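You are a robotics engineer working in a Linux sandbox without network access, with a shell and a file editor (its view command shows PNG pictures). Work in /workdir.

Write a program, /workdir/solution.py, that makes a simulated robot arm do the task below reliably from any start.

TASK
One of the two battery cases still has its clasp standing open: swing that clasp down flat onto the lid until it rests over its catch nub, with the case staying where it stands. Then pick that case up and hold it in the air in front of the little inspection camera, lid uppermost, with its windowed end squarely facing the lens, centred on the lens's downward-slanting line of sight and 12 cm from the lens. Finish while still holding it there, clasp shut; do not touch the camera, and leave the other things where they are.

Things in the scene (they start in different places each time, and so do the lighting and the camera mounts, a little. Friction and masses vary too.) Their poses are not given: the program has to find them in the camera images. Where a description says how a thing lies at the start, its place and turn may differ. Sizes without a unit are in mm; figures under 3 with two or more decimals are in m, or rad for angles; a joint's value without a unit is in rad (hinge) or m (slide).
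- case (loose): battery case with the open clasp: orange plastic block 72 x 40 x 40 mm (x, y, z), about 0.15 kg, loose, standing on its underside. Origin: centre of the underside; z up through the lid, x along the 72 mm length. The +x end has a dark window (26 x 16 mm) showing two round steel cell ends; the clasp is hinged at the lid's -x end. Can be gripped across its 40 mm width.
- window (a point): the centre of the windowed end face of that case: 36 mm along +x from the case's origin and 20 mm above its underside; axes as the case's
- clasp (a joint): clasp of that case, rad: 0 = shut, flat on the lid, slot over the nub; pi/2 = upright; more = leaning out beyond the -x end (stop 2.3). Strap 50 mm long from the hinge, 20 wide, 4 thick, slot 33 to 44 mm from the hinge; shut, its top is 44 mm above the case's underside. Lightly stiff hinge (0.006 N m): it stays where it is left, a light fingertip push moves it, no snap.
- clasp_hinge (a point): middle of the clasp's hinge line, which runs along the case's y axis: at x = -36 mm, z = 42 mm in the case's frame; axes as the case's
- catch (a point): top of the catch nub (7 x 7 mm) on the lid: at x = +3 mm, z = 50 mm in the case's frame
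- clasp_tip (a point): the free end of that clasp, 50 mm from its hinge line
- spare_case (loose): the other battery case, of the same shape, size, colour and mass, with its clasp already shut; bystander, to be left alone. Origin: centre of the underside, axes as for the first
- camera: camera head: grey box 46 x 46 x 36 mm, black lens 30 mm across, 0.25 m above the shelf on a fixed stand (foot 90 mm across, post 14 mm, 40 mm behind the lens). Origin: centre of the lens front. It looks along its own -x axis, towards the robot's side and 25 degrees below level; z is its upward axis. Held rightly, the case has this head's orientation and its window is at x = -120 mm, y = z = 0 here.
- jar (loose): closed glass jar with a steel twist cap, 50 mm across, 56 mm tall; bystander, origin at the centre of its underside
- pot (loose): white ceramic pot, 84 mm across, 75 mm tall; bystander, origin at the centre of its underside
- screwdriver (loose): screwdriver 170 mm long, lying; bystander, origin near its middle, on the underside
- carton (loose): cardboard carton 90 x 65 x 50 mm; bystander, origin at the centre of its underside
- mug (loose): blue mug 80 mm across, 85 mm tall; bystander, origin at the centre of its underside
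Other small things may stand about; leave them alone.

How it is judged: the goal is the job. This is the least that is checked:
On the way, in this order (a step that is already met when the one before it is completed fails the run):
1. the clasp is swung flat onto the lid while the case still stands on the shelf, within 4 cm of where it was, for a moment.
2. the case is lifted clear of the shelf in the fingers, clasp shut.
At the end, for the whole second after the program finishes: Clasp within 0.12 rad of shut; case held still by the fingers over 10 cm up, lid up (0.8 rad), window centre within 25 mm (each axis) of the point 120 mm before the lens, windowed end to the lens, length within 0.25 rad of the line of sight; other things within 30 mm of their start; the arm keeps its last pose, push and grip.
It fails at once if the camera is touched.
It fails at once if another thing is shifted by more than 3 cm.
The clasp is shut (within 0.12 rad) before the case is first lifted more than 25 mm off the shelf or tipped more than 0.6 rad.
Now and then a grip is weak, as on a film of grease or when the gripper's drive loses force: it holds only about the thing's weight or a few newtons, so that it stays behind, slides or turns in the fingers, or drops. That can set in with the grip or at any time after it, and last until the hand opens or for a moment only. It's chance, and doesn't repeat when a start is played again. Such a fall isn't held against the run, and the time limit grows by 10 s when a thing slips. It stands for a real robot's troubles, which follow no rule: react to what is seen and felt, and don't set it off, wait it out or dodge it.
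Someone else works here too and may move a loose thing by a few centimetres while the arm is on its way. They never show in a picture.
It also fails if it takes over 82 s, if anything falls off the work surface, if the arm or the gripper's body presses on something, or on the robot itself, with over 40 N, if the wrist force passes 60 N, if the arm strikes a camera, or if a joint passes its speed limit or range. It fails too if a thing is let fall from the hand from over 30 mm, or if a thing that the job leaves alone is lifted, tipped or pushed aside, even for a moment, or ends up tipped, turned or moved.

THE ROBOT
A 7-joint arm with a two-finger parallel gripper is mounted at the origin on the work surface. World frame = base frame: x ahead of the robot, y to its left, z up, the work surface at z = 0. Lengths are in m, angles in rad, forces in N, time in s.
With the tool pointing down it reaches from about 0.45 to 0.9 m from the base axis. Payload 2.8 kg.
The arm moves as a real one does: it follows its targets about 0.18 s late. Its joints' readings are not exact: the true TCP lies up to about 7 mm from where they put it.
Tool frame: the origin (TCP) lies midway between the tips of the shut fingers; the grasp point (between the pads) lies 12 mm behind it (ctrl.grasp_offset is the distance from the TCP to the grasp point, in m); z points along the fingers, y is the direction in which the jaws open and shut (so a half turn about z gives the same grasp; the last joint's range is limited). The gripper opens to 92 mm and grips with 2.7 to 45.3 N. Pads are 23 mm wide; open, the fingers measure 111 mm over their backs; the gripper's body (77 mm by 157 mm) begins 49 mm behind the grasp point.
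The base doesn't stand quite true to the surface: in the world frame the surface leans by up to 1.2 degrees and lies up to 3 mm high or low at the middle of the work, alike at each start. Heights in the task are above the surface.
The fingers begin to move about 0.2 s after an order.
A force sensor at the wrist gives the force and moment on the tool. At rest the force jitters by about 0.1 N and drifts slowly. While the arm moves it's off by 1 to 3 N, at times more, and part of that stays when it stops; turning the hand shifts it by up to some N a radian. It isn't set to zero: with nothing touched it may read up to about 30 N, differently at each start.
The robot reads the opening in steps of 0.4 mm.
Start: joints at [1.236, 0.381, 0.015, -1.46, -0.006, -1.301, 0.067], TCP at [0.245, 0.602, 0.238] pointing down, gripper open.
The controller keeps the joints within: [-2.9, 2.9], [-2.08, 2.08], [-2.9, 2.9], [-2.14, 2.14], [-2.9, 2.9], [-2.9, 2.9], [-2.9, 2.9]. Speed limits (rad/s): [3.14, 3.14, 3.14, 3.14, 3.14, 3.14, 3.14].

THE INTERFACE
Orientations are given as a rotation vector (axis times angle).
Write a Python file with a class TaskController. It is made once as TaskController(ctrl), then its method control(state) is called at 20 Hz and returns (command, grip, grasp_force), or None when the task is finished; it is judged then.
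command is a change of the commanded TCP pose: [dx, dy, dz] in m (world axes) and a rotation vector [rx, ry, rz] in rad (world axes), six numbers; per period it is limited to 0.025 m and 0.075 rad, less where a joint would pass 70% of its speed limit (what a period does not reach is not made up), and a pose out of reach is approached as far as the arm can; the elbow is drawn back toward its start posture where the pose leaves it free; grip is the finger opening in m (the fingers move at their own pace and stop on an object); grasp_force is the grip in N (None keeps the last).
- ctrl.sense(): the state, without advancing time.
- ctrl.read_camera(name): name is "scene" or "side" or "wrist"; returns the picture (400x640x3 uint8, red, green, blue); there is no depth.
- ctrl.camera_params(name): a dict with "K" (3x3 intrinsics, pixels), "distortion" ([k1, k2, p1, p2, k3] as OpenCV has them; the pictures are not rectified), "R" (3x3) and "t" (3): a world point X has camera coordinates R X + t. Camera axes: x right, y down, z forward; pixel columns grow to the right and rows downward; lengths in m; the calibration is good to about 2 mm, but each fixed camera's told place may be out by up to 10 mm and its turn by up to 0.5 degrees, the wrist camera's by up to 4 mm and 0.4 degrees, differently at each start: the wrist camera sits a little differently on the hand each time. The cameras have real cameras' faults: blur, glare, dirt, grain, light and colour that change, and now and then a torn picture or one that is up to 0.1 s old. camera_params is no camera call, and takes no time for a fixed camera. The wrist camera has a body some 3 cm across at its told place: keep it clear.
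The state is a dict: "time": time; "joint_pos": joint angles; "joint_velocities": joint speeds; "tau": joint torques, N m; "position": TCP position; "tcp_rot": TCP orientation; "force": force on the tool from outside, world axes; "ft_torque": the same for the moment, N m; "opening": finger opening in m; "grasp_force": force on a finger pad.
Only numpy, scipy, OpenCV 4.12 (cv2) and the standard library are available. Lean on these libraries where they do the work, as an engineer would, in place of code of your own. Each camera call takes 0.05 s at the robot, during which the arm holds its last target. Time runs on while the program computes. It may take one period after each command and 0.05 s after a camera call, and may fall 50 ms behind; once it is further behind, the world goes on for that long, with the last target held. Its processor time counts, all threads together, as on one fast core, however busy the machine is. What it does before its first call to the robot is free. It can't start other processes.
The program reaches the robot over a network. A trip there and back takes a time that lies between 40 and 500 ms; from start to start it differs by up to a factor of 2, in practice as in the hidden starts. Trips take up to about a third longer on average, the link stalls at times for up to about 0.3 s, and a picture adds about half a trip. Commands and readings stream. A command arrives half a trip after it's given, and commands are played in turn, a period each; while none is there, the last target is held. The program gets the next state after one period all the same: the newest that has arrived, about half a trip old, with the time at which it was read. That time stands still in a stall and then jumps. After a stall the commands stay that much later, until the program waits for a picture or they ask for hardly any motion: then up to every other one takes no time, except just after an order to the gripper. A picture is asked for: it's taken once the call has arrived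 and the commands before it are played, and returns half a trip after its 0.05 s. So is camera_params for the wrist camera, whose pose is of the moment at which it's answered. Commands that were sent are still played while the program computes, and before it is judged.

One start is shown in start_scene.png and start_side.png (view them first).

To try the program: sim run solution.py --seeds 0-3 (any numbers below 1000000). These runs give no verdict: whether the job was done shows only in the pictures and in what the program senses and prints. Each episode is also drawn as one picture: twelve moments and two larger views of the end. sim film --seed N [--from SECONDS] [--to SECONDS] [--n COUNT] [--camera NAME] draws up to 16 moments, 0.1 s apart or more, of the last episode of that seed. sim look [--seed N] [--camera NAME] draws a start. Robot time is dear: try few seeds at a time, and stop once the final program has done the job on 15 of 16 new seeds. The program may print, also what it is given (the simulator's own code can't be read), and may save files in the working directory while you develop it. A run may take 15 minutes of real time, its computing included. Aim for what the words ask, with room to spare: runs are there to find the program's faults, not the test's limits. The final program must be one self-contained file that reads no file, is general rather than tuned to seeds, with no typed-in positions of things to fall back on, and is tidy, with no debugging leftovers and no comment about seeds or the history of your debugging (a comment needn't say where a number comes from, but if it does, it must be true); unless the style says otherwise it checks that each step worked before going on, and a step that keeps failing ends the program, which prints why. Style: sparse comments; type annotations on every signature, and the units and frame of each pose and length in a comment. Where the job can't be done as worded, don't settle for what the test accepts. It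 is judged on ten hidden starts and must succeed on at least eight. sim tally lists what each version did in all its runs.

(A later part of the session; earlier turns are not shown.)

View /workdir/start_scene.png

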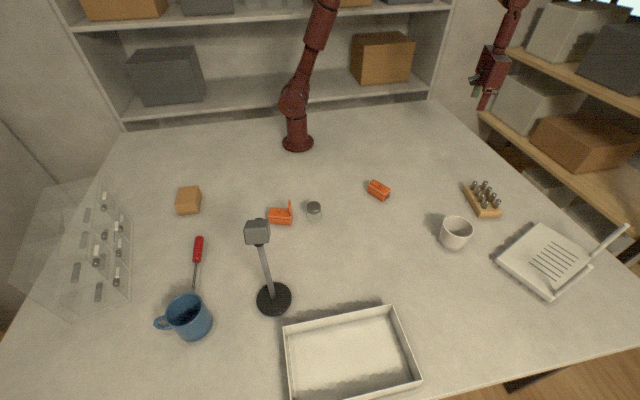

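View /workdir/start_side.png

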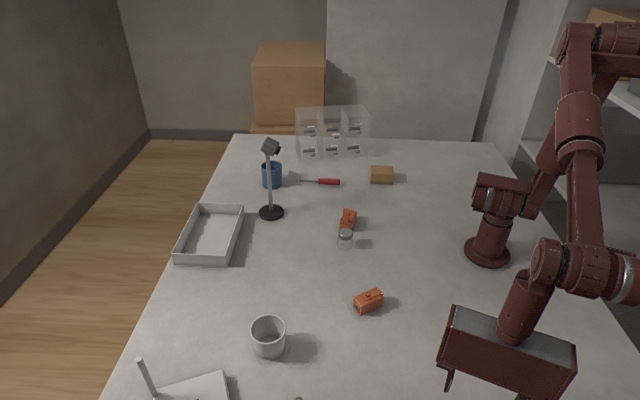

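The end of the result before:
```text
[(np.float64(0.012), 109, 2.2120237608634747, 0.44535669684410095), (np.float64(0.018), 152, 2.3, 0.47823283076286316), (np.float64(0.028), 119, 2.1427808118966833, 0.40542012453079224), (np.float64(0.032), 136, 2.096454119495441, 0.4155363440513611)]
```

```bash
cd /workdir && cat -n solution.py | sed -n 1,460p
```

```bash
cd /workdir && cat -n solution.py | sed -n 461,960p; sim tally
```

```text
     1	"""Shut the open clasp of a battery case, then hold the case up to the inspection camera.
     2	
     3	Lengths are in m, angles in rad, forces in N and times in s. A pose is a 4x4 matrix that maps
     4	a thing's own frame into the world (base) frame, unless its comment names another frame.
     5	"""
     6	from __future__ import annotations
     7	
     8	import itertools
     9	from dataclasses import dataclass, replace
    10	from functools import cached_property
    11	from typing import Any, Callable, Generator, Sequence
    12	
    13	import cv2
    14	import numpy as np
    15	from scipy import ndimage, optimize
    16	from scipy.spatial.transform import Rotation
    17	
    18	Array = np.ndarray
    19	Steps = Generator[Array, None, Any]  # yields one 6-vector command per period
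    20	
    21	# Case frame, m.
    22	CASE_SIZE = np.array([0.072, 0.040, 0.040])
    23	CASE_CENTRE = np.array([0.0, 0.0, 0.020])
    24	WINDOW = np.array([0.036, 0.0, 0.020])
    25	HINGE = np.array([-0.036, 0.0, 0.042])
    26	STRAP_LENGTH, STRAP_THICKNESS = 0.050, 0.004  # m
    27	CLASP_STOP = 2.3  # rad
    28	OPEN_CLASP = 0.9  # rad; from above, only a clasp that is open wider than this shows in the outline
    29	
    30	# Inspection camera, m and rad. The sizes are those that its edges show in the pictures.
    31	LENS_HEIGHT, LENS_SETBACK, LENS_TILT = 0.25, 0.040, np.radians(25)
    32	LENS_RADIUS, LENS_LENGTH, SHOW_DISTANCE = 0.0143, 0.012, 0.120
    33	HEAD_SIZE, HEAD_ROUNDING = np.array([0.042, 0.044, 0.034]), 0.004  # head frame
    34	HEAD_CENTRE = np.array([LENS_LENGTH + HEAD_SIZE[0] / 2, 0.0, 0.0])  # head frame
    35	
    36	WORK_AREA = np.array([[0.25, -0.55], [0.95, 0.55]])  # world x, y bounds of all searches, m
    37	CORNERS = np.array(list(itertools.product((-0.5, 0.5), repeat=3)))
    38	
    39	
    40	def pose(position: Sequence[float] = (0, 0, 0), yaw: float = 0, pitch: float = 0, roll: float = 0) -> Array:
    41	    """Pose from a position (m) and turns (rad) about z, then the new y, then the new x."""
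    42	    return rigid(position, Rotation.from_euler("ZYX", [yaw, pitch, roll]).as_matrix())
    43	
    44	
    45	def rigid(position: Sequence[float], rotation: Array) -> Array:
    46	    matrix = np.eye(4)
    47	    matrix[:3, :3], matrix[:3, 3] = rotation, position
    48	    return matrix
    49	
    50	
    51	def apply(frame: Array, points: Array) -> Array:
    52	    return points @ frame[:3, :3].T + frame[:3, 3]
    53	
    54	
    55	def nudged(frame: Array, change: Array) -> Array:
    56	    """Frame shifted by change[:3] (m) and turned about its origin by change[3:] (rad), in its parent's axes."""
    57	    return rigid(frame[:3, 3] + change[:3], cv2.Rodrigues(np.array(change[3:6], float))[0] @ frame[:3, :3])
    58	
    59	
    60	def nudged_many(frame: Array, changes: Array) -> Array:
    61	    """As `nudged`, for each row of `changes`."""
    62	    frames = np.tile(frame, (len(changes), 1, 1))
    63	    frames[:, :3, :3] = Rotation.from_rotvec(changes[:, 3:]).as_matrix() @ frame[:3, :3]
    64	    frames[:, :3, 3] += changes[:, :3]
    65	    return frames
    66	
    67	
    68	def difference(goal: Array, start: Array) -> Array:
    69	    """The change (m, rad) for which nudged(start, change) is goal."""
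    70	    return np.r_[goal[:3, 3] - start[:3, 3], Rotation.from_matrix(goal[:3, :3] @ start[:3, :3].T).as_rotvec()]
    71	
    72	
    73	def heading(frame: Array) -> float:
    74	    return float(np.arctan2(frame[1, 0], frame[0, 0]))
    75	
    76	
    77	def wrap(angle: float) -> float:
    78	    return (angle + np.pi) % (2 * np.pi) - np.pi
    79	
    80	
    81	def block(low: Sequence[float], high: Sequence[float]) -> Array:
    82	    return (np.add(low, high) / 2) + CORNERS * np.subtract(high, low)
    83	
    84	
    85	@dataclass
    86	class View:
    87	    """A rectified picture and the camera that took it."""
    88	
    89	    image: Array
    90	    intrinsics: Array
    91	    camera: Array  # camera pose, m
    92	    usable: Array  # 1 where the hand does not hide the scene
    93	
    94	    def project(self, points: Array) -> Array:
    95	        pixels = (points - self.camera[:3, 3]) @ (self.camera[:3, :3] @ self.intrinsics.T)
    96	        return pixels[..., :2] / np.maximum(pixels[..., 2:], 1e-3)
    97	
    98	    def on_level(self, pixel: Sequence[float], height: float) -> Array:
    99	        """World point (m) at the given world height (m) that is seen at a pixel."""
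   100	        ray = self.camera[:3, :3] @ np.linalg.solve(self.intrinsics, [*pixel, 1.0])
   101	        return self.camera[:3, 3] + ray * (height - self.camera[2, 3]) / min(ray[2], -1e-3)
   102	
   103	    def scale(self, point: Array) -> float:
   104	        """Pixels per m at a world point (m)."""
   105	        return self.intrinsics[0, 0] / max((point - self.camera[:3, 3]) @ self.camera[:3, 2], 0.02)
   106	
   107	    @cached_property
   108	    def balanced(self) -> Array:
   109	        """The picture scaled so that the work surface is (1, 1, 1)."""
   110	        rows, columns = self.usable.shape
   111	        area = np.s_[rows // 4:3 * rows // 4:4, columns // 4:3 * columns // 4:4]
   112	        pixels = self.image[area][self.usable[area] > 0].astype(np.float32)
   113	        brighter = pixels[pixels.sum(1) >= np.percentile(pixels.sum(1), 35)]
   114	        return self.image.astype(np.float32) / np.maximum(np.median(brighter, axis=0), 1)
   115	
   116	    @cached_property
   117	    def orange(self) -> Array:
   118	        """Share (0 to 1) of each pixel that is orange plastic."""
   119	        red, green, blue = cv2.split(cv2.GaussianBlur(self.balanced, (0, 0), 0.7))
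   120	        tint = np.clip((red - blue) / (red + 0.02), 0, 0.2) * self.usable
   121	        tint = cv2.medianBlur((tint[::8, ::8] * 255).astype(np.uint8), 17)  # coloured light on the surface
   122	        chroma = red - blue - red * cv2.resize(tint / np.float32(255), red.shape[::-1])
   123	        hue = cv2.blur(green - blue, (3, 3)) / np.maximum(cv2.blur(red - blue, (3, 3)), 1e-3)
   124	
   125	        # Glare and shade take the colour away, so whatever is reddish and adjoins true orange counts too.
   126	        kernel = np.ones((3, 3), np.uint8)
   127	        reddish = (chroma > 0.17 * red) & (chroma > 0.05) & (hue > -0.25) & (hue < 0.55) & (self.usable > 0)
   128	        reddish = cv2.morphologyEx(reddish.astype(np.uint8), cv2.MORPH_OPEN, kernel)
   129	        _, labels = cv2.connectedComponents(reddish)
   130	        sure = labels[(chroma > 0.25 * red) & (hue > 0.12) & (hue < 0.5) & (reddish > 0)]
   131	        core = (np.bincount(sure, minlength=labels.max() + 1) > 8)[labels].astype(np.uint8)
   132	        rim = np.clip(chroma / np.maximum(cv2.dilate(chroma, kernel, iterations=2), 0.05), 0, 1)
   133	        inside = cv2.erode(core, kernel, iterations=2)
   134	        return np.maximum(rim * cv2.dilate(core, kernel), inside) * self.usable
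   135	
   136	
   137	def sample(picture: Array, pixels: Array) -> Array:
   138	    """Bilinear values at an (n, m, 2) array of pixels; 0 outside the picture."""
   139	    return cv2.remap(picture, pixels.astype(np.float32), None, cv2.INTER_LINEAR)
   140	
   141	
   142	def edge_strength(view: View, blur: float) -> Array:
   143	    """Per pixel, the strength (0 to 1) of an edge times (1, cos, sin) of twice its normal's angle."""
   144	    levels = cv2.GaussianBlur(np.log(view.balanced + 0.08), (0, 0), 0.8)
   145	    dx, dy = cv2.Sobel(levels, -1, 1, 0, scale=1 / 8), cv2.Sobel(levels, -1, 0, 1, scale=1 / 8)
   146	    xx, yy, xy = (cv2.transform(product, np.ones((1, 3)) / 3) for product in (dx * dx, dy * dy, dx * dy))
   147	    size = np.sqrt(xx + yy) + 1e-6
   148	    weight = view.usable / (size * (size + 0.08))
   149	    return cv2.GaussianBlur(cv2.merge([(xx + yy) * weight, (xx - yy) * weight, 2 * xy * weight]), (0, 0), blur)
   150	
   151	
   152	def edge_support(view: View, strength: Array, pieces: Array, frames: Array) -> Array:
   153	    """For each of the poses `frames`, how well the picture shows a thing's edge pieces (n, 2, 3; own frame, m)."""
   154	    pixels = view.project(pieces.reshape(-1, 3) @ frames[:, :3, :3].transpose(0, 2, 1) + frames[:, None, :3, 3])
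   155	    first, second = pixels[:, 0::2], pixels[:, 1::2]
   156	    du, dv = np.moveaxis(second - first, -1, 0)
   157	    size, cos, sin = np.moveaxis(sample(strength, (first + second) / 2), -1, 0)
   158	    aligned = (cos * (dv * dv - du * du) - sin * 2 * du * dv) / (du * du + dv * dv + 1e-9)
   159	    return np.maximum((0.7 * aligned + 0.3 * size).mean(1), 0.01)
   160	
   161	
   162	def in_pieces(lines: Sequence[Array]) -> Array:
   163	    return np.concatenate([np.stack([line[:-1], line[1:]], axis=1) for line in lines])
   164	
   165	
   166	def climb(score: Callable[[Array], float], start: Array, steps: Sequence[float]) -> tuple[float, Array]:
   167	    """The nearest maximum of a score, and where it lies."""
   168	    simplex = start + np.r_[np.zeros((1, len(start))), np.diag(steps)]
   169	    fit = optimize.minimize(lambda params: -score(params), start, method="Nelder-Mead",
   170	                            options={"initial_simplex": simplex, "xatol": 1e-3, "maxfev": 120})
   171	    return float(-fit.fun), fit.x
   172	
   173	
   174	# ---------------------------------------------------------------- finding a case
   175	
   176	@dataclass
   177	class Case:
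   178	    frame: Array  # case pose, m
   179	    clasp: float  # rad
   180	    match: float = 0.0  # overlap (0 to 1) of the model's outline with the orange in the picture
   181	
   182	    @property
   183	    def centre(self) -> Array:
   184	        return apply(self.frame, CASE_CENTRE)
   185	
   186	
   187	# Case frame, m; the strap's parts are relative to the hinge, with the clasp shut.
   188	BODY = block((-0.0355, -0.0195, 0.0005), (0.0355, 0.0195, 0.0395))
   189	NUB = block((-0.0005, -0.0035, 0.040), (0.0065, 0.0035, 0.050))
   190	PANE = block((0.036, -0.013, 0.012), (0.0375, 0.013, 0.028))
   191	PIN = block((-0.038, -0.013, 0.040), (-0.034, 0.013, 0.044))
   192	STRAP = [block((0.003, -0.010, -0.002), (0.033, 0.010, 0.002)),
   193	         block((0.044, -0.010, -0.002), (0.050, 0.010, 0.002)),
   194	         block((0.033, -0.010, -0.002), (0.044, -0.005, 0.002)),
   195	         block((0.033, 0.005, -0.002), (0.044, 0.010, 0.002))]
   196	WINDOW_PATCH = block((0.029, -0.019, 0.0), (0.037, 0.019, 0.040))
   197	CATCH_PATCH = block((0.001, -0.012, 0.044), (0.017, 0.012, 0.046))
   198	
   199	
   200	class Outline:
   201	    """Compares the drawn outline of a case with the orange near a world point (m)."""
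   202	
   203	    def __init__(self, view: View, point: Array) -> None:
   204	        self.view, self.scale = view, view.scale(point)
   205	        corners = view.project(point + CORNERS * [0.15, 0.15, 0.08] + [0, 0, 0.02])
   206	        size = np.array(view.usable.shape[::-1])
   207	        self.low = np.clip(corners.min(0), 0, size - 8).astype(int)
   208	        high = np.clip(corners.max(0), self.low + 8, size).astype(int)
   209	        area = np.s_[self.low[1]:high[1], self.low[0]:high[0]]
   210	        self.usable, seen = view.usable[area], view.orange[area]
   211	
   212	        # Orange patches that lie wholly apart from the point belong to other things.
   213	        labels, _ = ndimage.label(cv2.dilate(seen, None) > 0.3)
   214	        rows, columns = np.indices(seen.shape)
   215	        u, v = view.project(point) - self.low
   216	        own = np.unique(labels[np.hypot(columns - u, rows - v) < 0.02 * self.scale])
   217	        self.seen = seen * np.isin(labels, own[own > 0])
   218	        self.seen_centroid = self.centroid(self.seen)
   219	
   220	    def centroid(self, shape: Array) -> Array:
   221	        """World point (m), at about lid height, under the middle of a drawn or seen shape."""
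   222	        columns, rows = shape.sum(0) + 1e-6, shape.sum(1) + 1e-6
   223	        pixel = [np.arange(len(sums)) @ sums / sums.sum() for sums in (columns, rows)]
   224	        return self.view.on_level(pixel + self.low, 0.035)
   225	
   226	    def draw(self, case: Case) -> Array:
   227	        cos, sin = np.cos(case.clasp), np.sin(case.clasp)
   228	        swing = np.array([[cos, 0, sin], [0, 1, 0], [-sin, 0, cos]])
   229	        eye = (self.view.camera[:3, 3] - case.frame[:3, 3]) @ case.frame[:3, :3]
   230	        parts = [(PIN, 0), (NUB, 255)] + [(part @ swing + HINGE, 255) for part in STRAP]
   231	        parts.insert(0 if eye[2] > HINGE[2] else len(parts), (BODY, 255))
   232	        if eye[0] > WINDOW[0]:
   233	            parts.append((PANE, 0))
   234	        pixels = self.view.project(apply(case.frame, np.array([part for part, _ in parts])))
   235	        pixels = np.clip((pixels - self.low + 0.5) * 4 - 0.5, -5000, 5000)  # drawn at four times the size
   236	        canvas = np.zeros(np.array(self.seen.shape) * 4, np.uint8)
   237	        for corners, (_, shade) in zip((pixels * 16).astype(np.int32), parts):
   238	            cv2.fillConvexPoly(canvas, cv2.convexHull(corners), shade, shift=4)
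   239	        drawn = cv2.resize(cv2.resize(canvas, None, fx=0.5, fy=0.5), None, fx=0.5, fy=0.5)
   240	        return cv2.GaussianBlur(drawn, (3, 3), 0.7) * (self.usable / np.float32(255))
   241	
   242	    def scored(self, case: Case) -> Case:
   243	        drawn = self.draw(case)
   244	        overlap = np.minimum(drawn, self.seen).sum() / max(np.maximum(drawn, self.seen).sum(), 1)
   245	        return replace(case, match=float(overlap))
   246	
   247	    def centred(self, case: Case) -> Case:
   248	        """The case slid over the surface so that its outline's centroid is the seen one."""
   249	        shift = self.seen_centroid - self.centroid(self.draw(case))
   250	        return self.scored(replace(case, frame=nudged(case.frame, np.r_[shift, 0, 0, 0])))
   251	
   252	    def refined(self, case: Case) -> Case:
   253	        """Least-squares fit of the case's place and heading, and of its clasp unless that is shut."""
   254	        free = 5 if case.clasp > 0 else 4
   255	        axes = np.eye(7)[[0, 1, 2, 5, 6]][:free]  # of world shift (m), world turn (rad) and clasp (rad)
   256	        spread = np.array([0.1, 0.1, 0.003, 2.0, 1.0])[:free]  # how far each may lie from the guess
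   257	        steps = np.array([0.5, 0.5, 0.5, 15, 15])[:free] / self.scale  # about half a pixel each
   258	        band = cv2.dilate(np.maximum(self.draw(case), self.seen), None, iterations=5) > 0.1
   259	
   260	        def varied(x: Array) -> Case:
   261	            change = (x * steps) @ axes
   262	            return Case(nudged(case.frame, change), float(np.clip(case.clasp + change[6], 0, CLASP_STOP)))
   263	
   264	        def residual(x: Array) -> Array:
   265	            return np.r_[(self.draw(varied(x)) - self.seen)[band], 1.5 * x * steps / spread]
   266	
   267	        def jacobian(x: Array) -> Array:
   268	            return np.column_stack([(residual(x + step) - residual(x - step)) / 2 for step in np.eye(free)])
   269	
   270	        fit = optimize.least_squares(residual, np.zeros(free), jacobian, x_scale=8.0, max_nfev=10, ftol=5e-3)
   271	        return self.scored(varied(fit.x))
   272	
   273	
   274	def fit_standing(view: View, point: Array) -> Case:
   275	    """Best fit of an upright case, open or shut, with its centre near a world point (m)."""
   276	    outline = Outline(view, point)
   277	    guesses = [outline.centred(Case(pose(point - CASE_CENTRE, yaw), clasp))
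   278	               for clasp in (0.0, 1.9) for yaw in np.linspace(-np.pi, np.pi, 20, endpoint=False)]
   279	    rough = outline.refined(max(guesses, key=lambda case: case.match))
   280	    both_ways = (rough.frame, rough.frame @ pose(yaw=np.pi))
   281	    opened = [outline.scored(Case(frame, clasp)) for frame in both_ways for clasp in np.arange(1.0, CLASP_STOP, 0.08)]
   282	    starts = [Case(frame, 0.0) for frame in both_ways] + [max(opened, key=lambda case: case.match)]
   283	    return max(map(outline.refined, starts), key=lambda case: case.match - 0.015 * (case.clasp > 0))
   284	
   285	
   286	def has_slipped(before: View, after: View, case: Array) -> bool:
   287	    """Whether a held case, at pose `case` in `before`, has moved by 3 pixels (some 3 mm) between two wrist pictures."""
   288	    def edges(view: View) -> Array:
   289	        return edge_strength(view, 0.6)[..., 1:].copy()
   290	
   291	    def colour_steps(view: View) -> Array:
   292	        red, _, blue = cv2.split(cv2.GaussianBlur(view.balanced, (0, 0), 0.7))
   293	        saturation = (red - blue) / (red + 0.05)
   294	        steps = cv2.merge([cv2.Sobel(saturation, -1, 1, 0), cv2.Sobel(saturation, -1, 0, 1)])
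   295	        return steps / (np.linalg.norm(steps, axis=2, keepdims=True) + 0.5)
   296	
   297	    # Light, glare and background change on the way, so three comparisons vote.
   298	    still, shifted = [], []
   299	    for patch, feature in ((WINDOW_PATCH, edges), (WINDOW_PATCH, colour_steps), (CATCH_PATCH, edges)):
   300	        corners = before.project(apply(case, patch))
   301	        (left, top), (right, bottom) = corners.min(0).astype(int) - [0, 4], corners.max(0).astype(int)
   302	        scores = cv2.matchTemplate(feature(after)[top - 20:bottom + 20, left - 1:right + 1],
   303	                                   feature(before)[top:bottom, left:right], cv2.TM_CCOEFF_NORMED).max(1)
   304	        rows = np.abs(np.arange(-20, 21))
   305	        still.append(scores[rows <= 1].max())
   306	        shifted.append(scores[rows >= 3].max())
   307	    return sum(still) < 1.1 or sum(shifted) > sum(still) + 0.12 or shifted[-1] > still[-1] + 0.2
   308	
   309	
   310	def orange_spots(view: View) -> list[Array]:
   311	    """World points (m), at the height of a case's centre, of orange patches of about a case's size."""
   312	    count, labels, stats, centroids = cv2.connectedComponentsWithStats((view.orange > 0.5).astype(np.uint8))
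   313	    spots = []
   314	    for label in range(1, count):
   315	        point = view.on_level(centroids[label], 0.025)
   316	        inside = np.all((WORK_AREA[0] < point[:2]) & (point[:2] < WORK_AREA[1]))
   317	        if inside and 0.0012 < stats[label, cv2.CC_STAT_AREA] / view.scale(point) ** 2 < 0.016:
   318	            red, green, blue = np.median(view.balanced[labels == label], axis=0)
   319	            if 0.08 < (green - blue) / (red - blue) < max((red - blue) / red, 0.36):  # neither red nor cardboard
   320	                spots.append(np.r_[point[:2], CASE_CENTRE[2]])
   321	    return spots
   322	
   323	
   324	def find_cases(views: Sequence[View], post: Array) -> list[Case]:
   325	    """Things that look like a case, the likeliest to have an open clasp first; none by the post (world x, y, m)."""
   326	    fits = [fit_standing(view, spot) for view in views for spot in orange_spots(view)
   327	            if np.linalg.norm(spot[:2] - post) > 0.06]
   328	    cases: list[Case] = []
   329	    for fit in sorted(fits, key=lambda case: -case.match - 0.1 * (case.clasp > OPEN_CLASP and case.match > 0.8)):
   330	        if all(np.linalg.norm(fit.centre - case.centre) > 0.04 for case in cases):
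   331	            cases.append(fit)
   332	    return cases
   333	
   334	
   335	# ---------------------------------------------------------------- finding the inspection camera
   336	
   337	def ring(radius: float, count: int = 12) -> Array:
   338	    angles = np.linspace(0, 2 * np.pi, count, endpoint=False)
   339	    return radius * np.column_stack([np.cos(angles), np.sin(angles), np.zeros(count)])
   340	
   341	
   342	def find_stand(views: Sequence[View]) -> Array:
   343	    """World x, y (m) of the post: where all views show a dark foot with a dark head above it."""
   344	    grid = np.mgrid[WORK_AREA[0, 0]:WORK_AREA[1, 0]:0.007, WORK_AREA[0, 1]:WORK_AREA[1, 1]:0.007]
   345	    places = np.column_stack([grid.reshape(2, -1).T, np.zeros(grid[0].size)])[:, None]
   346	    score = np.ones(len(places))
   347	    for view in views:
   348	        grey = cv2.GaussianBlur(view.balanced.max(2), (0, 0), 1.2)
   349	        dark = 1 - grey / np.maximum(cv2.morphologyEx(grey, cv2.MORPH_CLOSE, np.ones((45, 45))), 0.05)
   350	        for height, axes, inner, outer in ((0.008, np.eye(3), 0.030, 0.062),
   351	                                           (LENS_HEIGHT + 0.015, view.camera[:3, :3].T, 0.012, 0.048)):
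   352	            within, around = (sample(dark, view.project(places + [0, 0, height] + ring(radius) @ axes))
   353	                              for radius in (inner, outer))
   354	            score *= np.maximum(within.mean(1) - np.median(around, axis=1), 0) + 0.04
   355	    return places[np.argmax(score), 0, :2]
   356	
   357	
   358	def head_edges(eye: Array) -> Array:
   359	    """Short pieces (n, 2, 3) of the head's edges that show from `eye`; all in the head frame, m."""
   360	    lines = []
   361	    half = HEAD_SIZE / 2 - HEAD_ROUNDING
   362	    for along, across in enumerate(([1, 2], [0, 2], [0, 1])):
   363	        for signs in np.array(list(itertools.product((-1, 1), repeat=2))):
   364	            towards_eye = signs * (eye - HEAD_CENTRE)[across] - half[across]
   365	            if towards_eye.max() > 0:
   366	                normal = np.ones(2) if towards_eye.min() > 0 else np.abs(towards_eye[::-1])
   367	                line = np.zeros((9, 3))
   368	                line[:, across] = signs * (half[across] + HEAD_ROUNDING * normal / np.linalg.norm(normal))
   369	                line[:, along] = np.linspace(-1, 1, 9) * half[along]
   370	                lines.append(line + HEAD_CENTRE)
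   371	    facing = np.arctan2(eye[2], eye[1])
   372	    for depth, start, stop in ((0.0, np.pi / 2, 3 * np.pi / 2), (LENS_LENGTH, -np.pi / 2, np.pi / 2)):
   373	        angles = facing + np.linspace(start, stop, 11)
   374	        lines.append(np.column_stack([np.full(11, depth), LENS_RADIUS * np.cos(angles), LENS_RADIUS * np.sin(angles)]))
   375	    for side in (0, -1):
   376	        lines.append(np.linspace(lines[-1 + side][side] * [0, 1, 1], lines[-1 + side][side], 4))
   377	    return in_pieces(lines)
   378	
   379	
   380	def fit_head(views: Sequence[View], post: Array) -> tuple[Array, float]:
   381	    """Head pose fitted to close views, from the post's rough world x, y (m), and its edges' support (0 to 1)."""
   382	    axes = np.eye(6)[[0, 1, 2, 5]]
   383	    coarse, fine = ([edge_strength(view, blur) for view in views] for blur in (2.0, 0.5))
   384	
   385	    def scorer(head: Array, maps: Sequence[Array]) -> Callable[[Array], Array]:
   386	        edges = [head_edges(apply(np.linalg.inv(head), view.camera[:3, 3])) for view in views]
   387	        return lambda changes: np.prod([edge_support(*sight, nudged_many(head, np.atleast_2d(changes) @ axes))
   388	                                        for sight in zip(views, maps, edges)], axis=0) ** (1 / len(views))
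   389	
   390	    shifts = np.mgrid[-0.03:0.051:0.005, -0.025:0.026:0.005, -0.012:0.013:0.006, 0:1].reshape(4, -1).T
   391	    starts = []
   392	    for yaw in np.arange(-0.8, 0.81, 0.2):
   393	        head = pose(np.r_[post, LENS_HEIGHT], yaw) @ pose((-LENS_SETBACK, 0, 0), pitch=-LENS_TILT)
   394	        scores = scorer(head, coarse)(shifts)
   395	        starts.append((scores.max(), nudged(head, shifts[np.argmax(scores)] @ axes)))
   396	    fits = []
   397	    for _, head in sorted(starts, key=lambda start: -start[0])[:3]:
   398	        score = scorer(head, fine)
   399	        support, change = climb(lambda x: score(x)[0], np.zeros(4), (0.002, 0.002, 0.002, 0.06))
   400	        fits.append((nudged(head, change @ axes), support))
   401	    return max(fits, key=lambda fit: fit[1])
   402	
   403	
   404	# ---------------------------------------------------------------- the arm
   405	
   406	PERIOD, RAMP = 0.05, 0.4  # control period, and the time in which a move gathers speed, s
   407	SHOULDER = np.array([0.0, 0.0, 0.2106])  # world, m
   408	WRIST = np.array([0.0, 0.0, -0.2954])  # tool frame, m
   409	MIN_REACH = 0.478  # shoulder to wrist, m; any nearer and the elbow meets its limit
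   410	MAX_TURN = 0.074  # per period, rad
   411	TWIST_LIMIT = 2.75  # usable range of the last joint, rad
   412	WIDE_OPENING = 0.09  # m
   413	STAND_MARGIN = 0.03  # m
   414	MAX_DODGE = 0.35  # most that the hand leans away from the stand, rad
   415	
   416	# Boxes (low corner, high corner) around fingers, body, the body's bulge, wrist camera, neck and wrist; tool frame, m.
   417	HAND = np.array([[(-0.012, -0.056, -0.061), (0.012, 0.056, 0.0)],
   418	                 [(-0.030, -0.079, -0.160), (0.030, 0.079, -0.061)],
   419	                 [(-0.060, -0.079, -0.120), (0.0, 0.079, -0.061)],
   420	                 [(0.030, -0.030, -0.165), (0.086, 0.010, -0.122)],
   421	                 [(-0.030, -0.030, -0.250), (0.030, 0.030, -0.160)],
   422	                 [(-0.060, -0.060, -0.340), (0.060, 0.060, -0.250)]])
   423	
   424	
   425	class Failure(Exception):
   426	    """A step of the job cannot be done."""
   427	
   428	
   429	class Slip(Exception):
   430	    """The fingers do not hold the case as they should."""
   431	
   432	
   433	def tool_pose(position: Sequence[float], yaw: float, lift: float = 0.0) -> Array:
   434	    """Tool at a position (m), pointing down, its x axis at `yaw` and raised by `lift` (rad)."""
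   435	    return pose(position, yaw, -lift, np.pi)
   436	
   437	
   438	def reach(tool: Array) -> float:
   439	    return float(np.linalg.norm(apply(tool, WRIST) - SHOULDER))
   440	
   441	
   442	def leaned(tool: Array, towards: Array, angle: float) -> Array:
   443	    """The tool pose, leaned about the TCP by `angle` (rad) so that the wrist moves along a level world direction."""
   444	    axis = np.array([-towards[1], towards[0], 0.0]) / np.linalg.norm(towards[:2])
   445	    return nudged(tool, np.r_[0, 0, 0, axis * angle])
   446	
   447	
   448	def raised(frame: Array, height: float) -> Array:
   449	    return nudged(frame, np.array([0, 0, height, 0, 0, 0.0]))
   450	
   451	
   452	class Arm:
   453	    """Motions as generators of commands.
   454	
   455	    `tool` is the measured TCP pose, `aim` the wanted one, and `target` the commanded one: the aim, eased.
   456	    """
   457	
   458	    def __init__(self, ctrl: Any, watch: Callable[[], None]) -> None:
   459	        self.ctrl, self.watch = ctrl, watch  # `watch` is called before each command and may raise
   460	        self.state = ctrl.sense()
```

```text
   461	        self.target = self.aim = self.tool
   462	        self.opening, self.grip_force = WIDE_OPENING, 20.0  # m, N
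   463	        self.post = np.full(2, np.nan)  # world x, y of the inspection camera's post, m
   464	        self.lenses = {name: ctrl.camera_params(name) for name in ("scene", "side", "wrist")}
   465	        self.mounts = {name: np.linalg.inv(rigid(lens["t"], lens["R"])) for name, lens in self.lenses.items()}
   466	        self.mounts["wrist"] = np.linalg.inv(self.tool) @ self.mounts["wrist"]  # tool frame
   467	
   468	    @property
   469	    def tool(self) -> Array:
   470	        return rigid(self.state["position"], Rotation.from_rotvec(self.state["tcp_rot"]).as_matrix())
   471	
   472	    @property
   473	    def has_case(self) -> bool:
   474	        return abs(self.state["opening"] - CASE_SIZE[1]) < 0.005
   475	
   476	    def picture(self, name: str) -> View:
   477	        """Takes a picture; for the wrist camera the arm must be at rest."""
   478	        lens = self.lenses[name]
   479	        image = cv2.undistort(self.ctrl.read_camera(name), lens["K"], lens["distortion"])
   480	        self.state = self.ctrl.sense()
   481	        view = View(image, lens["K"], self.mounts[name], np.ones(image.shape[:2], np.float32))
   482	        if name == "wrist":
   483	            inner = self.state["opening"] / 2
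   484	            fingers = [block((-0.014, side * (inner + 0.001), -0.061), (0.014, side * (inner + 0.016), 0.002))
   485	                       for side in (-1, 1)]
   486	            for part in fingers if not self.has_case else ():
   487	                cv2.fillConvexPoly(view.usable, cv2.convexHull(view.project(part).astype(np.int32)), 0)
   488	            view.usable[int(view.project(np.array([0.012, 0.0, -0.056]))[1]):] = 0
   489	            view.camera = self.tool @ view.camera
   490	        return view
   491	
   492	    def clearance(self, tool: Array) -> float:
   493	        """Least gap (m) between the hand at a pose and the inspection camera or its post."""
   494	        heights = np.r_[np.arange(0.02, LENS_HEIGHT, 0.03), LENS_HEIGHT + 0.012]
   495	        radii = np.r_[np.full(len(heights) - 1, 0.012), 0.046]
   496	        balls = (np.column_stack([np.tile(self.post, (len(heights), 1)), heights]) - tool[:3, 3]) @ tool[:3, :3]
   497	        outside = balls[:, None] - np.clip(balls[:, None], HAND[:, 0], HAND[:, 1])
   498	        return float((np.linalg.norm(outside, axis=2) - radii[:, None]).min())
   499	
   500	    def eased(self, tool: Array) -> Array:
   501	        """The tool pose, leaned about the TCP as far as the stand and then the elbow call for."""
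   502	        dodge = 0.0
   503	        for _ in range(4):
   504	            step = min((STAND_MARGIN - self.clearance(tool)) / 0.16, MAX_DODGE - dodge)
   505	            if step <= 0:
   506	                break
   507	            tool, dodge = leaned(tool, tool[:2, 3] - self.post, step), dodge + step
   508	        for _ in range(3):
   509	            if reach(tool) < MIN_REACH:
   510	                tool = leaned(tool, apply(tool, WRIST), (MIN_REACH - reach(tool)) / -WRIST[2])
   511	        return tool
   512	
   513	    def twist(self, goal: Array) -> tuple[float, float]:
   514	        """The turn about the vertical (rad) that leads to `goal`, and the last joint's angle (rad) there."""
   515	        now, then = apply(self.target, WRIST), apply(self.eased(goal), WRIST)
   516	        unturned = self.state["joint_pos"][6] + np.arctan2(then[1], then[0]) - np.arctan2(now[1], now[0])
   517	        turn = wrap(heading(goal) - heading(self.aim))
   518	        if abs(unturned - turn) > np.pi:
   519	            turn -= np.copysign(2 * np.pi, turn)
   520	        return turn, unturned - turn
   521	
   522	    def route(self, goal: Array) -> list[Array]:
   523	        """Closely spaced poses to `goal`, bowed away from the stand as far as is needed."""
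   524	        turn, _ = self.twist(goal)
   525	        change = difference(nudged(goal, np.r_[0, 0, 0, 0, 0, -turn]), self.aim)
   526	        middle = self.aim[:2, 3] + change[:2] / 2
   527	        aside = np.r_[middle - self.post, 0] / np.linalg.norm(middle - self.post)
   528	        back = -np.r_[self.post, 0] / np.linalg.norm(self.post)
   529	        needed = min(0.7 * STAND_MARGIN, self.clearance(self.target) - 0.003, self.clearance(self.eased(goal)) - 0.003)
   530	        for bow, away in itertools.product(np.arange(0, 0.17, 0.04), (back, aside)):
   531	            path = [nudged(nudged(self.aim, change * s), np.r_[away * bow * np.sin(np.pi * s), 0, 0, turn * s])
   532	                    for s in np.linspace(0, 1, 21)]
   533	            if all(self.clearance(self.eased(tool)) > needed for tool in path):
   534	                return path
   535	        raise Failure("there is no clear way past the inspection camera")
   536	
   537	    def send(self, aim: Array) -> Steps:
   538	        self.watch()
   539	        target = self.eased(aim)
   540	        if self.clearance(target) < min(0.005, self.clearance(self.target)):
   541	            raise Failure("the hand would come too near the inspection camera")
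   542	        command = difference(target, self.target)
   543	        self.aim, self.target = aim, target
   544	        parts = 1 + int(np.linalg.norm(command[3:]) / MAX_TURN)
   545	        yield from [command / parts] * parts
   546	
   547	    def wait(self, duration: float) -> Steps:
   548	        for _ in range(round(duration / PERIOD)):
   549	            yield from self.send(self.aim)
   550	
   551	    def follow(self, path: Sequence[Array], speed: float, turn_rate: float = 1.35) -> Steps:
   552	        """Streams a path with gentle ends; `speed` (m/s) and `turn_rate` (rad/s) are its top rates."""
   553	        path = [self.aim, *path]
   554	        legs = [difference(b, a) for a, b in itertools.pairwise(path)]
   555	        eased = np.array([difference(b, a) for a, b in itertools.pairwise(map(self.eased, path))])
   556	        durations = np.maximum(np.linalg.norm(eased[:, :3], axis=1) / speed,
   557	                               np.linalg.norm(eased[:, 3:], axis=1) / turn_rate)
   558	        marks = np.r_[0, np.cumsum(durations + 1e-6)]
   559	        ticks = np.arange(np.ceil((marks[-1] + RAMP) / PERIOD))
   560	        rates = np.minimum(np.minimum(ticks, ticks[::-1]) + 0.5, RAMP / PERIOD)
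   561	        for place in np.interp(np.cumsum(rates) / rates.sum() * marks[-1], marks, np.arange(len(path))):
   562	            index = min(int(place), len(legs) - 1)
   563	            yield from self.send(nudged(path[index], legs[index] * (place - index)))
   564	
   565	    def settle(self) -> Steps:
   566	        """Waits for the arm to come to rest; returns whether it rests at its target."""
   567	        started = self.state["time"]
   568	        while True:
   569	            error = difference(self.target, self.tool)
   570	            there = np.linalg.norm(error[:3]) < 0.0025 and np.linalg.norm(error[3:]) < 0.012
   571	            slow = np.abs(self.state["joint_velocities"][3:]).max() < 0.03
   572	            waited = self.state["time"] - started
   573	            if there and slow and waited > 0.15 or waited > (1.5 if slow else 3.0):
   574	                return there
   575	            yield from self.send(self.aim)
   576	
   577	    def move(self, goal: Array, speed: float = 0.33, turn_rate: float = 1.35) -> Steps:
   578	        """A move through free space. What the controller leaves out near a limit is made up."""
   579	        for attempt in range(3):
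   580	            yield from self.follow(self.route(goal), speed, turn_rate)
   581	            if (yield from self.settle()):
   582	                return
   583	            miss = difference(self.target, self.tool)
   584	            self.target = self.aim = self.tool
   585	            if attempt > 0 and np.linalg.norm(miss[:3]) < 0.008 and np.linalg.norm(miss[3:]) < 0.08:
   586	                return
   587	        raise Failure(f"the arm does not reach {goal[:3, 3].round(3)}")
   588	
   589	    def feel_down(self, depth: float, lead: float, limit: float) -> Steps:
   590	        """Lowers the tool by `depth` (m) at most; returns its world height (m) at a contact of `limit` (N), or None.
   591	
   592	        The target runs no more than `lead` (m) ahead of the newest reading, which bounds the push.
   593	        """
   594	        start, unloaded = self.aim, self.state["force"][2]
   595	        sent, last_sent = 0.0, self.state["time"]
   596	        while self.state["force"][2] - unloaded < limit:
   597	            sunk = start[2, 3] - self.state["position"][2]
   598	            stuck = self.state["time"] - last_sent > 1.2
   599	            if sent >= depth and (sunk > depth - 0.0015 or stuck):
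   600	                return None
   601	            lead += 0.0005 * stuck
   602	            ahead = min(sent + lead / 6, sunk + lead, depth)
   603	            if ahead > sent + 2e-5:
   604	                last_sent = self.state["time"]
   605	            sent = max(sent, ahead)
   606	            yield from self.send(raised(start, -sent))
   607	        return float(self.state["position"][2])
   608	
   609	    def rise(self, height: float, speed: float = 0.2) -> Steps:
   610	        """Moves straight up or down to a world height (m) and waits there."""
   611	        yield from self.follow([raised(self.aim, step) for step in np.linspace(0, height - self.aim[2, 3], 8)], speed)
   612	        yield from self.settle()
   613	
   614	    def fingers(self, opening: float, force: float = 20.0) -> Steps:
   615	        """Orders an opening (m) and waits until the fingers have got there or have stopped on something."""
   616	        self.opening, self.grip_force = opening, force
   617	        began = changed = self.state["time"]
   618	        first = last = self.state["opening"]
   619	        while abs(last - opening) > 0.002 and self.state["time"] - began < 3.0:
   620	            yield from self.send(self.aim)
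   621	            if abs(self.state["opening"] - last) > 0.0005:
   622	                last, changed = self.state["opening"], self.state["time"]
   623	            if last != first and self.state["time"] - changed > 0.25:
   624	                return
   625	
   626	
   627	# ---------------------------------------------------------------- the job
   628	
   629	CLEAR_MATCH, FAIR_MATCH = 0.87, 0.81  # outline overlap in a close view: beyond doubt, and the least for a case
   630	TIP_HALF = 0.007  # half the thickness of the shut fingertips, m
   631	PRESS_RADIUS = 0.026  # hinge to the fingertips' leading edge, m
   632	GRASP_HEIGHT = 0.027  # grasp point in the case frame, m
   633	GRASP_OPENING, GRASP_FORCE = 0.070, 35.0  # m, N
   634	GRIP_LOOK_HEIGHT, LOOK_HEIGHT, CARRY_HEIGHT = 0.09, 0.12, 0.14  # world heights of the TCP, m
   635	LAST_REPRESS, LAST_REGRIP = 60.0, 64.0  # s; later there is no time to press the clasp again, or to grip afresh
   636	ATTEMPTS = 5
   637	
   638	
   639	class TaskController:
   640	    def __init__(self, ctrl: Any) -> None:
   641	        cv2.setNumThreads(1)
   642	        self.arm = Arm(ctrl, self.watch_grip)
   643	        self.grasp_offset = ctrl.grasp_offset  # m
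   644	        self.shown = np.eye(4)  # the case's pose in front of the lens
   645	        self.place = np.eye(4)  # the case's pose where it was picked up
   646	        self.shelf = 0.0  # world height of the surface under the case as the fingers find it, m
   647	        self.others: list[Array] = []  # world positions of the other orange things, m
   648	        self.held = np.eye(4)  # the case's pose in the tool frame
   649	        self.gripping = False  # the fingers have been closed on the case
   650	        self.trusted = False  # and it has not slipped since
   651	        self.steps = self.job()
   652	
   653	    def control(self, state: dict[str, Any]) -> tuple[Array, float, float] | None:
   654	        self.arm.state = state
   655	        try:
   656	            return next(self.steps), self.arm.opening, self.arm.grip_force
   657	        except StopIteration:
   658	            return None
   659	        except Failure as failure:
   660	            self.report(f"giving up: {failure}")
   661	            return None
   662	
   663	    def report(self, text: str) -> None:
   664	        print(f"{self.arm.state['time']:5.1f} s  {text}")
   665	
   666	    def job(self) -> Steps:
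   667	        views = [self.arm.picture("scene"), self.arm.picture("side")]
   668	        self.arm.post = find_stand(views)
   669	        candidates = find_cases(views, self.arm.post)
   670	        yield from self.measure_head()
   671	        case = yield from self.find_open_case(candidates)
   672	        case = yield from self.shut_clasp(case)
   673	        slipped = False
   674	        for _ in range(ATTEMPTS):
   675	            try:
   676	                if slipped:
   677	                    case, slipped = (yield from self.recover()), False
   678	                case = yield from self.inspect(case, along=True, height=GRIP_LOOK_HEIGHT)
   679	                if case.match < FAIR_MATCH or case.clasp > OPEN_CLASP:
   680	                    case = yield from self.find_again(case.centre)
   681	                elif turn := self.turn_needed(case.frame):
   682	                    case = yield from self.turn_case(case, turn)
   683	                else:
   684	                    yield from self.grip(case, reverse=False)
   685	                    yield from self.show()
   686	                    self.report("done: the case is held in front of the lens, clasp shut")
   687	                    return
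   688	            except Slip as slip:
   689	                self.report(f"slip: {slip}")
   690	                slipped = True
   691	        raise Failure("the case could not be picked up and held")
   692	
   693	    # ------------------------------------------------------------ looking
   694	
   695	    def measure_head(self) -> Steps:
   696	        """Looks at the inspection camera from both sides and works out where the case belongs."""
   697	        arm, views = self.arm, []
   698	        for back, side, height in ((0.145, 0.10, 0.27), (0.145, -0.10, 0.27), (0.13, 0.0, 0.31)):
   699	            bearing = np.arctan2(arm.post[1], arm.post[0])
   700	            yield from arm.move(pose(np.r_[arm.post, 0], bearing) @ tool_pose((-back, side, height), 0, 0.45))
   701	            views.append(arm.picture("wrist"))
   702	            if len(views) > 1:
   703	                head, support = fit_head(views, arm.post)
   704	                self.report(f"lens at {head[:3, 3].round(3)}, yaw {heading(head):.2f}, edge support {support:.2f}")
   705	                if support > 0.3 and abs(head[2, 3] - LENS_HEIGHT) < 0.018:
   706	                    arm.post = head[:2, 3] + LENS_SETBACK * head[:2, 0] / np.cos(LENS_TILT)
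< truncated lines 247-290 >
...  750	            else:
   751	                seen = fit_standing(view, spot)
   752	            if known_way and seen.clasp < OPEN_CLASP and seen.frame[:3, 0] @ case.frame[:3, 0] < 0:
   753	                seen = Case(seen.frame @ pose(yaw=np.pi), 0.0, seen.match)
   754	            self.report(f"case at {seen.frame[:3, 3].round(3)}, yaw {heading(seen.frame):.2f}, "
   755	                        f"clasp {seen.clasp:.2f}, match {seen.match:.2f}")
   756	            looks.append(seen)
   757	            expected = np.linalg.norm(seen.centre - case.centre) < 0.04 and seen.frame[:3, 0] @ case.frame[:3, 0] > 0.9
   758	            if expected and seen.match > CLEAR_MATCH:
   759	                return seen
   760	            if seen.match > FAIR_MATCH:
   761	                case = seen
   762	        return max(looks, key=lambda look: look.match)
   763	
   764	    def find_open_case(self, candidates: list[Case]) -> Steps:
   765	        for searched in (False, True):
   766	            if searched:
   767	                middle = WORK_AREA.mean(0) * [0.8, 1]
   768	                yield from self.arm.move(tool_pose(np.r_[middle, 0.33], 0.0))
   769	                candidates = find_cases([self.arm.picture("wrist")], self.arm.post)
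   770	            for candidate in candidates[:3]:
   771	                case = yield from self.inspect(candidate, along=False, height=LOOK_HEIGHT)
   772	                if case.match > FAIR_MATCH and case.clasp < OPEN_CLASP:
   773	                    other_way = Case(case.frame @ pose(yaw=np.pi), 0.0)
   774	                    case = yield from self.inspect(other_way, along=False, height=LOOK_HEIGHT)
   775	                if case.match > FAIR_MATCH and case.clasp > OPEN_CLASP:
   776	                    self.others = [other.centre for other in candidates if other is not candidate]
   777	                    return case
   778	        raise Failure("no case with an open clasp is to be seen")
   779	
   780	    def find_again(self, point: Array) -> Steps:
   781	        """Finds the case that was lost near a world point (m), and makes sure of its clasp."""
   782	        arm = self.arm
   783	        yield from arm.rise(max(arm.aim[2, 3], LOOK_HEIGHT))
   784	        arm.opening = WIDE_OPENING
   785	        bearing = np.arctan2(point[1], point[0])
   786	        yield from arm.move(tool_pose(np.r_[point[:2], 0.22], bearing) @ pose((-0.04, 0, 0)))
   787	        for cameras in (["wrist"], ["scene", "side"]):
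   788	            found = find_cases([arm.picture(name) for name in cameras], arm.post)
   789	            for other in self.others:
   790	                same = min(found, key=lambda case: np.linalg.norm(case.centre - other), default=None)
   791	                if same is not None and np.linalg.norm(same.centre - other) < 0.06:
   792	                    found = [case for case in found if case is not same]
   793	            for candidate in found[:1]:
   794	                case = yield from self.inspect(candidate, along=True, height=LOOK_HEIGHT, known_way=False)
   795	                if case.match > FAIR_MATCH:
   796	                    if case.clasp < OPEN_CLASP and arm.state["time"] > LAST_REPRESS:
   797	                        self.report("no time to press the clasp again; it looks shut")
   798	                        return case
   799	                    case = yield from self.inspect(case, along=False, height=LOOK_HEIGHT)
   800	                    return (yield from self.shut_clasp(case))
   801	        raise Failure("the case is not to be found standing on its underside")
   802	
   803	    # ------------------------------------------------------------ the clasp
   804	
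   805	    def shut_clasp(self, case: Case) -> Steps:
   806	        """Swings the clasp until it gauges flat; returns the case."""
   807	        for _ in range(ATTEMPTS):
   808	            if (yield from self.swing_clasp(case)):
   809	                return replace(case, clasp=0.0)
   810	            case = yield from self.inspect(case, along=False, height=LOOK_HEIGHT)
   811	            if case.match < FAIR_MATCH:
   812	                raise Failure("the case is no longer to be seen")
   813	            case.clasp += 0.2
   814	        raise Failure("the clasp will not shut")
   815	
   816	    def swing_clasp(self, case: Case) -> Steps:
   817	        """Swings the clasp over with the shut fingertips and presses it home; returns whether it lies flat."""
   818	        arm = self.arm
   819	        yaw = heading(case.frame) + np.copysign(np.pi / 2, wrap(heading(arm.aim) - heading(case.frame)))
   820	
   821	        def fingertip(x: float, z: float) -> Array:
   822	            """Tool pose with the fingertips' leading edge at x, z (m) from the hinge, in the case's axes."""
   823	            return tool_pose(apply(case.frame, HINGE + [x - TIP_HALF, 0, z]), yaw)
   824	
   825	        # Beyond upright the fingers carry the strap's tip along its arc; then their edge rides on its back.
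   826	        first = np.clip(case.clasp + 0.1, np.pi / 2, CLASP_STOP)
   827	        arc = [(STRAP_LENGTH * np.cos(angle) - 0.004, STRAP_LENGTH * np.sin(angle) - 0.015)
   828	               for angle in np.linspace(first, np.pi / 2, 5)]
   829	        arc += [(radius * np.cos(angle), radius * np.sin(angle))
   830	                for angle, radius in zip(np.linspace(1.4, 0.38, 7), np.linspace(0.034, PRESS_RADIUS + 0.002, 7))]
   831	        behind = arc[0][0] - 0.010
   832	        arm.opening = 0.0
   833	        yield from arm.move(fingertip(behind, STRAP_LENGTH + 0.015))
   834	        yield from arm.fingers(0.0)
   835	        yield from arm.follow([fingertip(behind, arc[0][1])], 0.08)
   836	        yield from arm.follow([fingertip(*point) for point in arc], 0.06)
   837	        yield from arm.settle()
   838	        on_strap = yield from arm.feel_down(0.021, 0.0025, 2.5)
   839	
   840	        # A strap that lies flat stands just its own thickness above the bare lid.
   841	        on_lid = None
   842	        if on_strap is not None:
   843	            level = on_strap - apply(case.frame, HINGE)[2]
   844	            yield from arm.follow([fingertip(PRESS_RADIUS, level + 0.015)], 0.1)
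   845	            yield from arm.follow([fingertip(0.069, level + 0.015), fingertip(0.069, level + 0.001)], 0.1)
   846	            yield from arm.settle()
   847	            on_lid = yield from arm.feel_down(0.015, 0.0025, 2.5)
   848	        if on_lid is None:
   849	            self.report("the fingers found no case under them")
   850	            yield from arm.rise(LOOK_HEIGHT)
   851	            yield from arm.fingers(WIDE_OPENING)
   852	            return False
   853	        self.shelf = on_lid - CASE_SIZE[2]
   854	        flat = abs(on_strap - on_lid - STRAP_THICKNESS) < 0.0023
   855	        self.report(f"strap stands {(on_strap - on_lid) * 1000:.1f} mm above the lid: {'shut' if flat else 'not shut'}")
   856	        yield from arm.rise(on_lid + 0.045 if flat else LOOK_HEIGHT)
   857	        arm.opening = GRASP_OPENING if flat else WIDE_OPENING
   858	        return flat
   859	
   860	    # ------------------------------------------------------------ gripping and showing
   861	
   862	    def turn_needed(self, place: Array) -> float:
   863	        """Turn (rad) that a case standing at a pose needs for the hand to take it squarely to the lens; mostly 0."""
   864	        def strain(turn: float) -> float:
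   865	            turned = place @ pose(yaw=turn)
   866	            picking = self.arm.eased(turned @ self.plan_grip(turned, reverse=False))
   867	            showing = self.shown @ np.linalg.inv(turned) @ picking
   868	            askew = np.linalg.norm(difference(self.arm.eased(showing), showing))
   869	            return max(askew / 0.08, abs(self.arm.twist(picking)[1]) / TWIST_LIMIT)
   870	
   871	        if strain(0.0) <= 1:
   872	            return 0.0
   873	        reverse = self.arm.aim[:3, 0] @ place[:3, 0] < 0
   874	        twist = self.arm.twist(place @ self.plan_grip(place, reverse))[1]
   875	        turns = [turn for turn in (0.0, -0.7, 0.7, -1.2, 1.2, -1.7, 1.7) if abs(twist - turn) < TWIST_LIMIT]
   876	        return min(turns, key=lambda turn: max(strain(turn), 0.85) + 0.03 * abs(turn), default=0.0)
   877	
   878	    def plan_grip(self, place: Array, reverse: bool) -> Array:
   879	        """Tool pose in the frame of a case standing at a pose, tilted as little as reach and the stand allow."""
   880	        def grip(tilt: float) -> Array:
   881	            return tool_pose((0, 0, GRASP_HEIGHT), np.pi * reverse, -tilt) @ pose((0, 0, self.grasp_offset))
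   882	
   883	        def cost(tilt: float) -> float:
   884	            tools = [place @ grip(tilt)] if reverse else [place @ grip(tilt), self.shown @ grip(tilt)]
   885	            return abs(tilt) + 20 * sum(max(0.0, MIN_REACH + 0.003 - reach(tool))
   886	                                        + max(0.0, STAND_MARGIN - self.arm.clearance(tool)) for tool in tools)
   887	
   888	        return grip(min(np.linspace(-0.1, 0.3, 21), key=cost))
   889	
   890	    def grip(self, case: Case, reverse: bool) -> Steps:
   891	        """Closes the fingers across the case; `reverse` puts the wrist camera at the hinge end."""
   892	        arm, grip = self.arm, self.plan_grip(case.frame, reverse)
   893	        self.place = raised(case.frame, self.shelf - case.frame[2, 3])
   894	        self.held = np.linalg.inv(grip)
   895	        yield from arm.fingers(GRASP_OPENING)
   896	        yield from arm.move(raised(self.place @ grip, 0.035))
   897	        if (yield from arm.feel_down(0.035, 0.007, 6.0)) is not None:
   898	            raise Slip("the hand met something on its way down")
   899	        yield from arm.settle()
   900	        yield from arm.fingers(0.0, GRASP_FORCE)
   901	        self.gripping = self.trusted = True
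   902	        yield from arm.wait(PERIOD)
   903	        # The pads square and centre the case; only its slide and pitch between them are free.
   904	        self.held = nudged(self.held, difference(np.linalg.inv(arm.tool) @ self.place, self.held) * [1, 0, 1, 0, 1, 0])
   905	
   906	    def watch_grip(self) -> None:
   907	        state = self.arm.state
   908	        if self.gripping and (state["opening"] < 0.003 or self.trusted and not self.arm.has_case):
   909	            raise Slip("the case is not between the fingers")
   910	        if self.trusted and state["grasp_force"] < GRASP_FORCE / 3 and state["time"] < LAST_REGRIP:
   911	            raise Slip(f"the grip is down to {state['grasp_force']:.1f} N")
   912	
   913	    def show(self) -> Steps:
   914	        """Carries the case to the lens, making sure after each stage that it has stayed put in the fingers."""
   915	        arm = self.arm
   916	        last, last_pose, steady = arm.picture("wrist"), arm.tool @ self.held, True
   917	        for when, motion in (("as it left the shelf", arm.rise(arm.aim[2, 3] + 0.018, 0.08)),
   918	                             ("as it was lifted", arm.rise(CARRY_HEIGHT)),
   919	                             ("on the way to the lens", arm.move(self.shown @ np.linalg.inv(self.held), 0.2, 1.0)),
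   920	                             ("in front of the lens", arm.wait(0.3))):
   921	            yield from motion
   922	            view = arm.picture("wrist")
   923	            if has_slipped(last, view, last_pose):
   924	                if arm.state["time"] < LAST_REGRIP:
   925	                    raise Slip(f"the case moved in the fingers {when}")
   926	                steady = False
   927	            last, last_pose = view, arm.tool @ self.held
   928	        self.watch_grip()
   929	        if not steady:
   930	            raise Failure("the case is at the lens, but it moved in the fingers too late for a fresh grip")
   931	        miss = difference(self.shown @ pose(WINDOW), last_pose @ pose(WINDOW))
   932	        self.report(f"by the arm's readings the window is {np.linalg.norm(miss[:3]) * 1000:.0f} mm "
   933	                    f"and {np.linalg.norm(miss[3:]):.2f} rad from its place")
   934	
   935	    def turn_case(self, case: Case, turn: float) -> Steps:
   936	        """Turns the case where it stands by `turn` (rad), gripping it whichever way round the hand is."""
   937	        self.report(f"turning the case by {turn:.1f} rad, to a heading that the hand can take it from")
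   938	        yield from self.grip(case, reverse=self.arm.aim[:3, 0] @ case.frame[:3, 0] < 0)
   939	        yield from self.arm.follow([raised(self.arm.aim, 0.006)], 0.08)
   940	        return (yield from self.put_down(self.place @ pose(yaw=turn), 0.006))
   941	
   942	    def put_down(self, place: Array, height: float) -> Steps:
   943	        """Stands the held case at a pose, feeling for the surface from `height` (m) above it, and lets go."""
   944	        arm = self.arm
   945	        goal = place @ np.linalg.inv(self.held)
   946	        if np.linalg.norm((arm.aim - goal)[:2, 3]) > 0.03:
   947	            yield from arm.move(raised(goal, CARRY_HEIGHT - goal[2, 3]), 0.25, 1.0)
   948	        height = np.clip(arm.aim[2, 3] - goal[2, 3], 0.0, height)
   949	        yield from arm.move(raised(goal, height), 0.15, 1.0)
   950	        yield from arm.feel_down(height + 0.003, 0.005, 4.0)
   951	        yield from arm.follow([raised(arm.aim, max(0.0, arm.tool[2, 3] - arm.aim[2, 3]))], 0.1)
   952	        self.gripping = self.trusted = False
   953	        yield from arm.fingers(GRASP_OPENING)
   954	        yield from arm.rise(GRIP_LOOK_HEIGHT)
   955	        return Case(place, 0.0)
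   956	
   957	    def recover(self) -> Steps:
   958	        """Sets the case down for a fresh grip, or finds it where it fell; returns it standing."""
   959	        arm, lost_at = self.arm, self.arm.tool[:3, 3]
   960	        self.trusted = False
version 1, dev/probe.py: 1 runs, on seeds 1; peak wrist force 0 N, highest fall 0 mm, largest shift of a thing to be left alone 0 mm
version 2, dev/collect.py: 3 runs, on seeds 4-6; peak wrist force 2 N, highest fall 0 mm, largest shift of a thing to be left alone 0 mm
version 3, traced.py: 1 runs, on seeds 5; peak wrist force 25 N, highest fall 0 mm, largest shift of a thing to be left alone 0 mm
version 4, traced.py: 3 runs, on seeds 4,6-7; peak wrist force 19 N, highest fall 0 mm, largest shift of a thing to be left alone 0 mm
version 5, traced.py: 8 runs, on seeds 8-15; peak wrist force 17 N, highest fall 0 mm, largest shift of a thing to be left alone 0 mm
version 6, traced.py: 8 runs, on seeds 8-9,12,15-19; peak wrist force 16 N, highest fall 0 mm, largest shift of a thing to be left alone 0 mm
version 7, inject.py: 1 runs, on seeds 9; peak wrist force 23 N, highest fall 7 mm, largest shift of a thing to be left alone 0 mm
version 8, inject.py: 1 runs, on seeds 9; peak wrist force 12 N, highest fall 85 mm, largest shift of a thing to be left alone 1 mm
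The program as it stands hasn't run.
```

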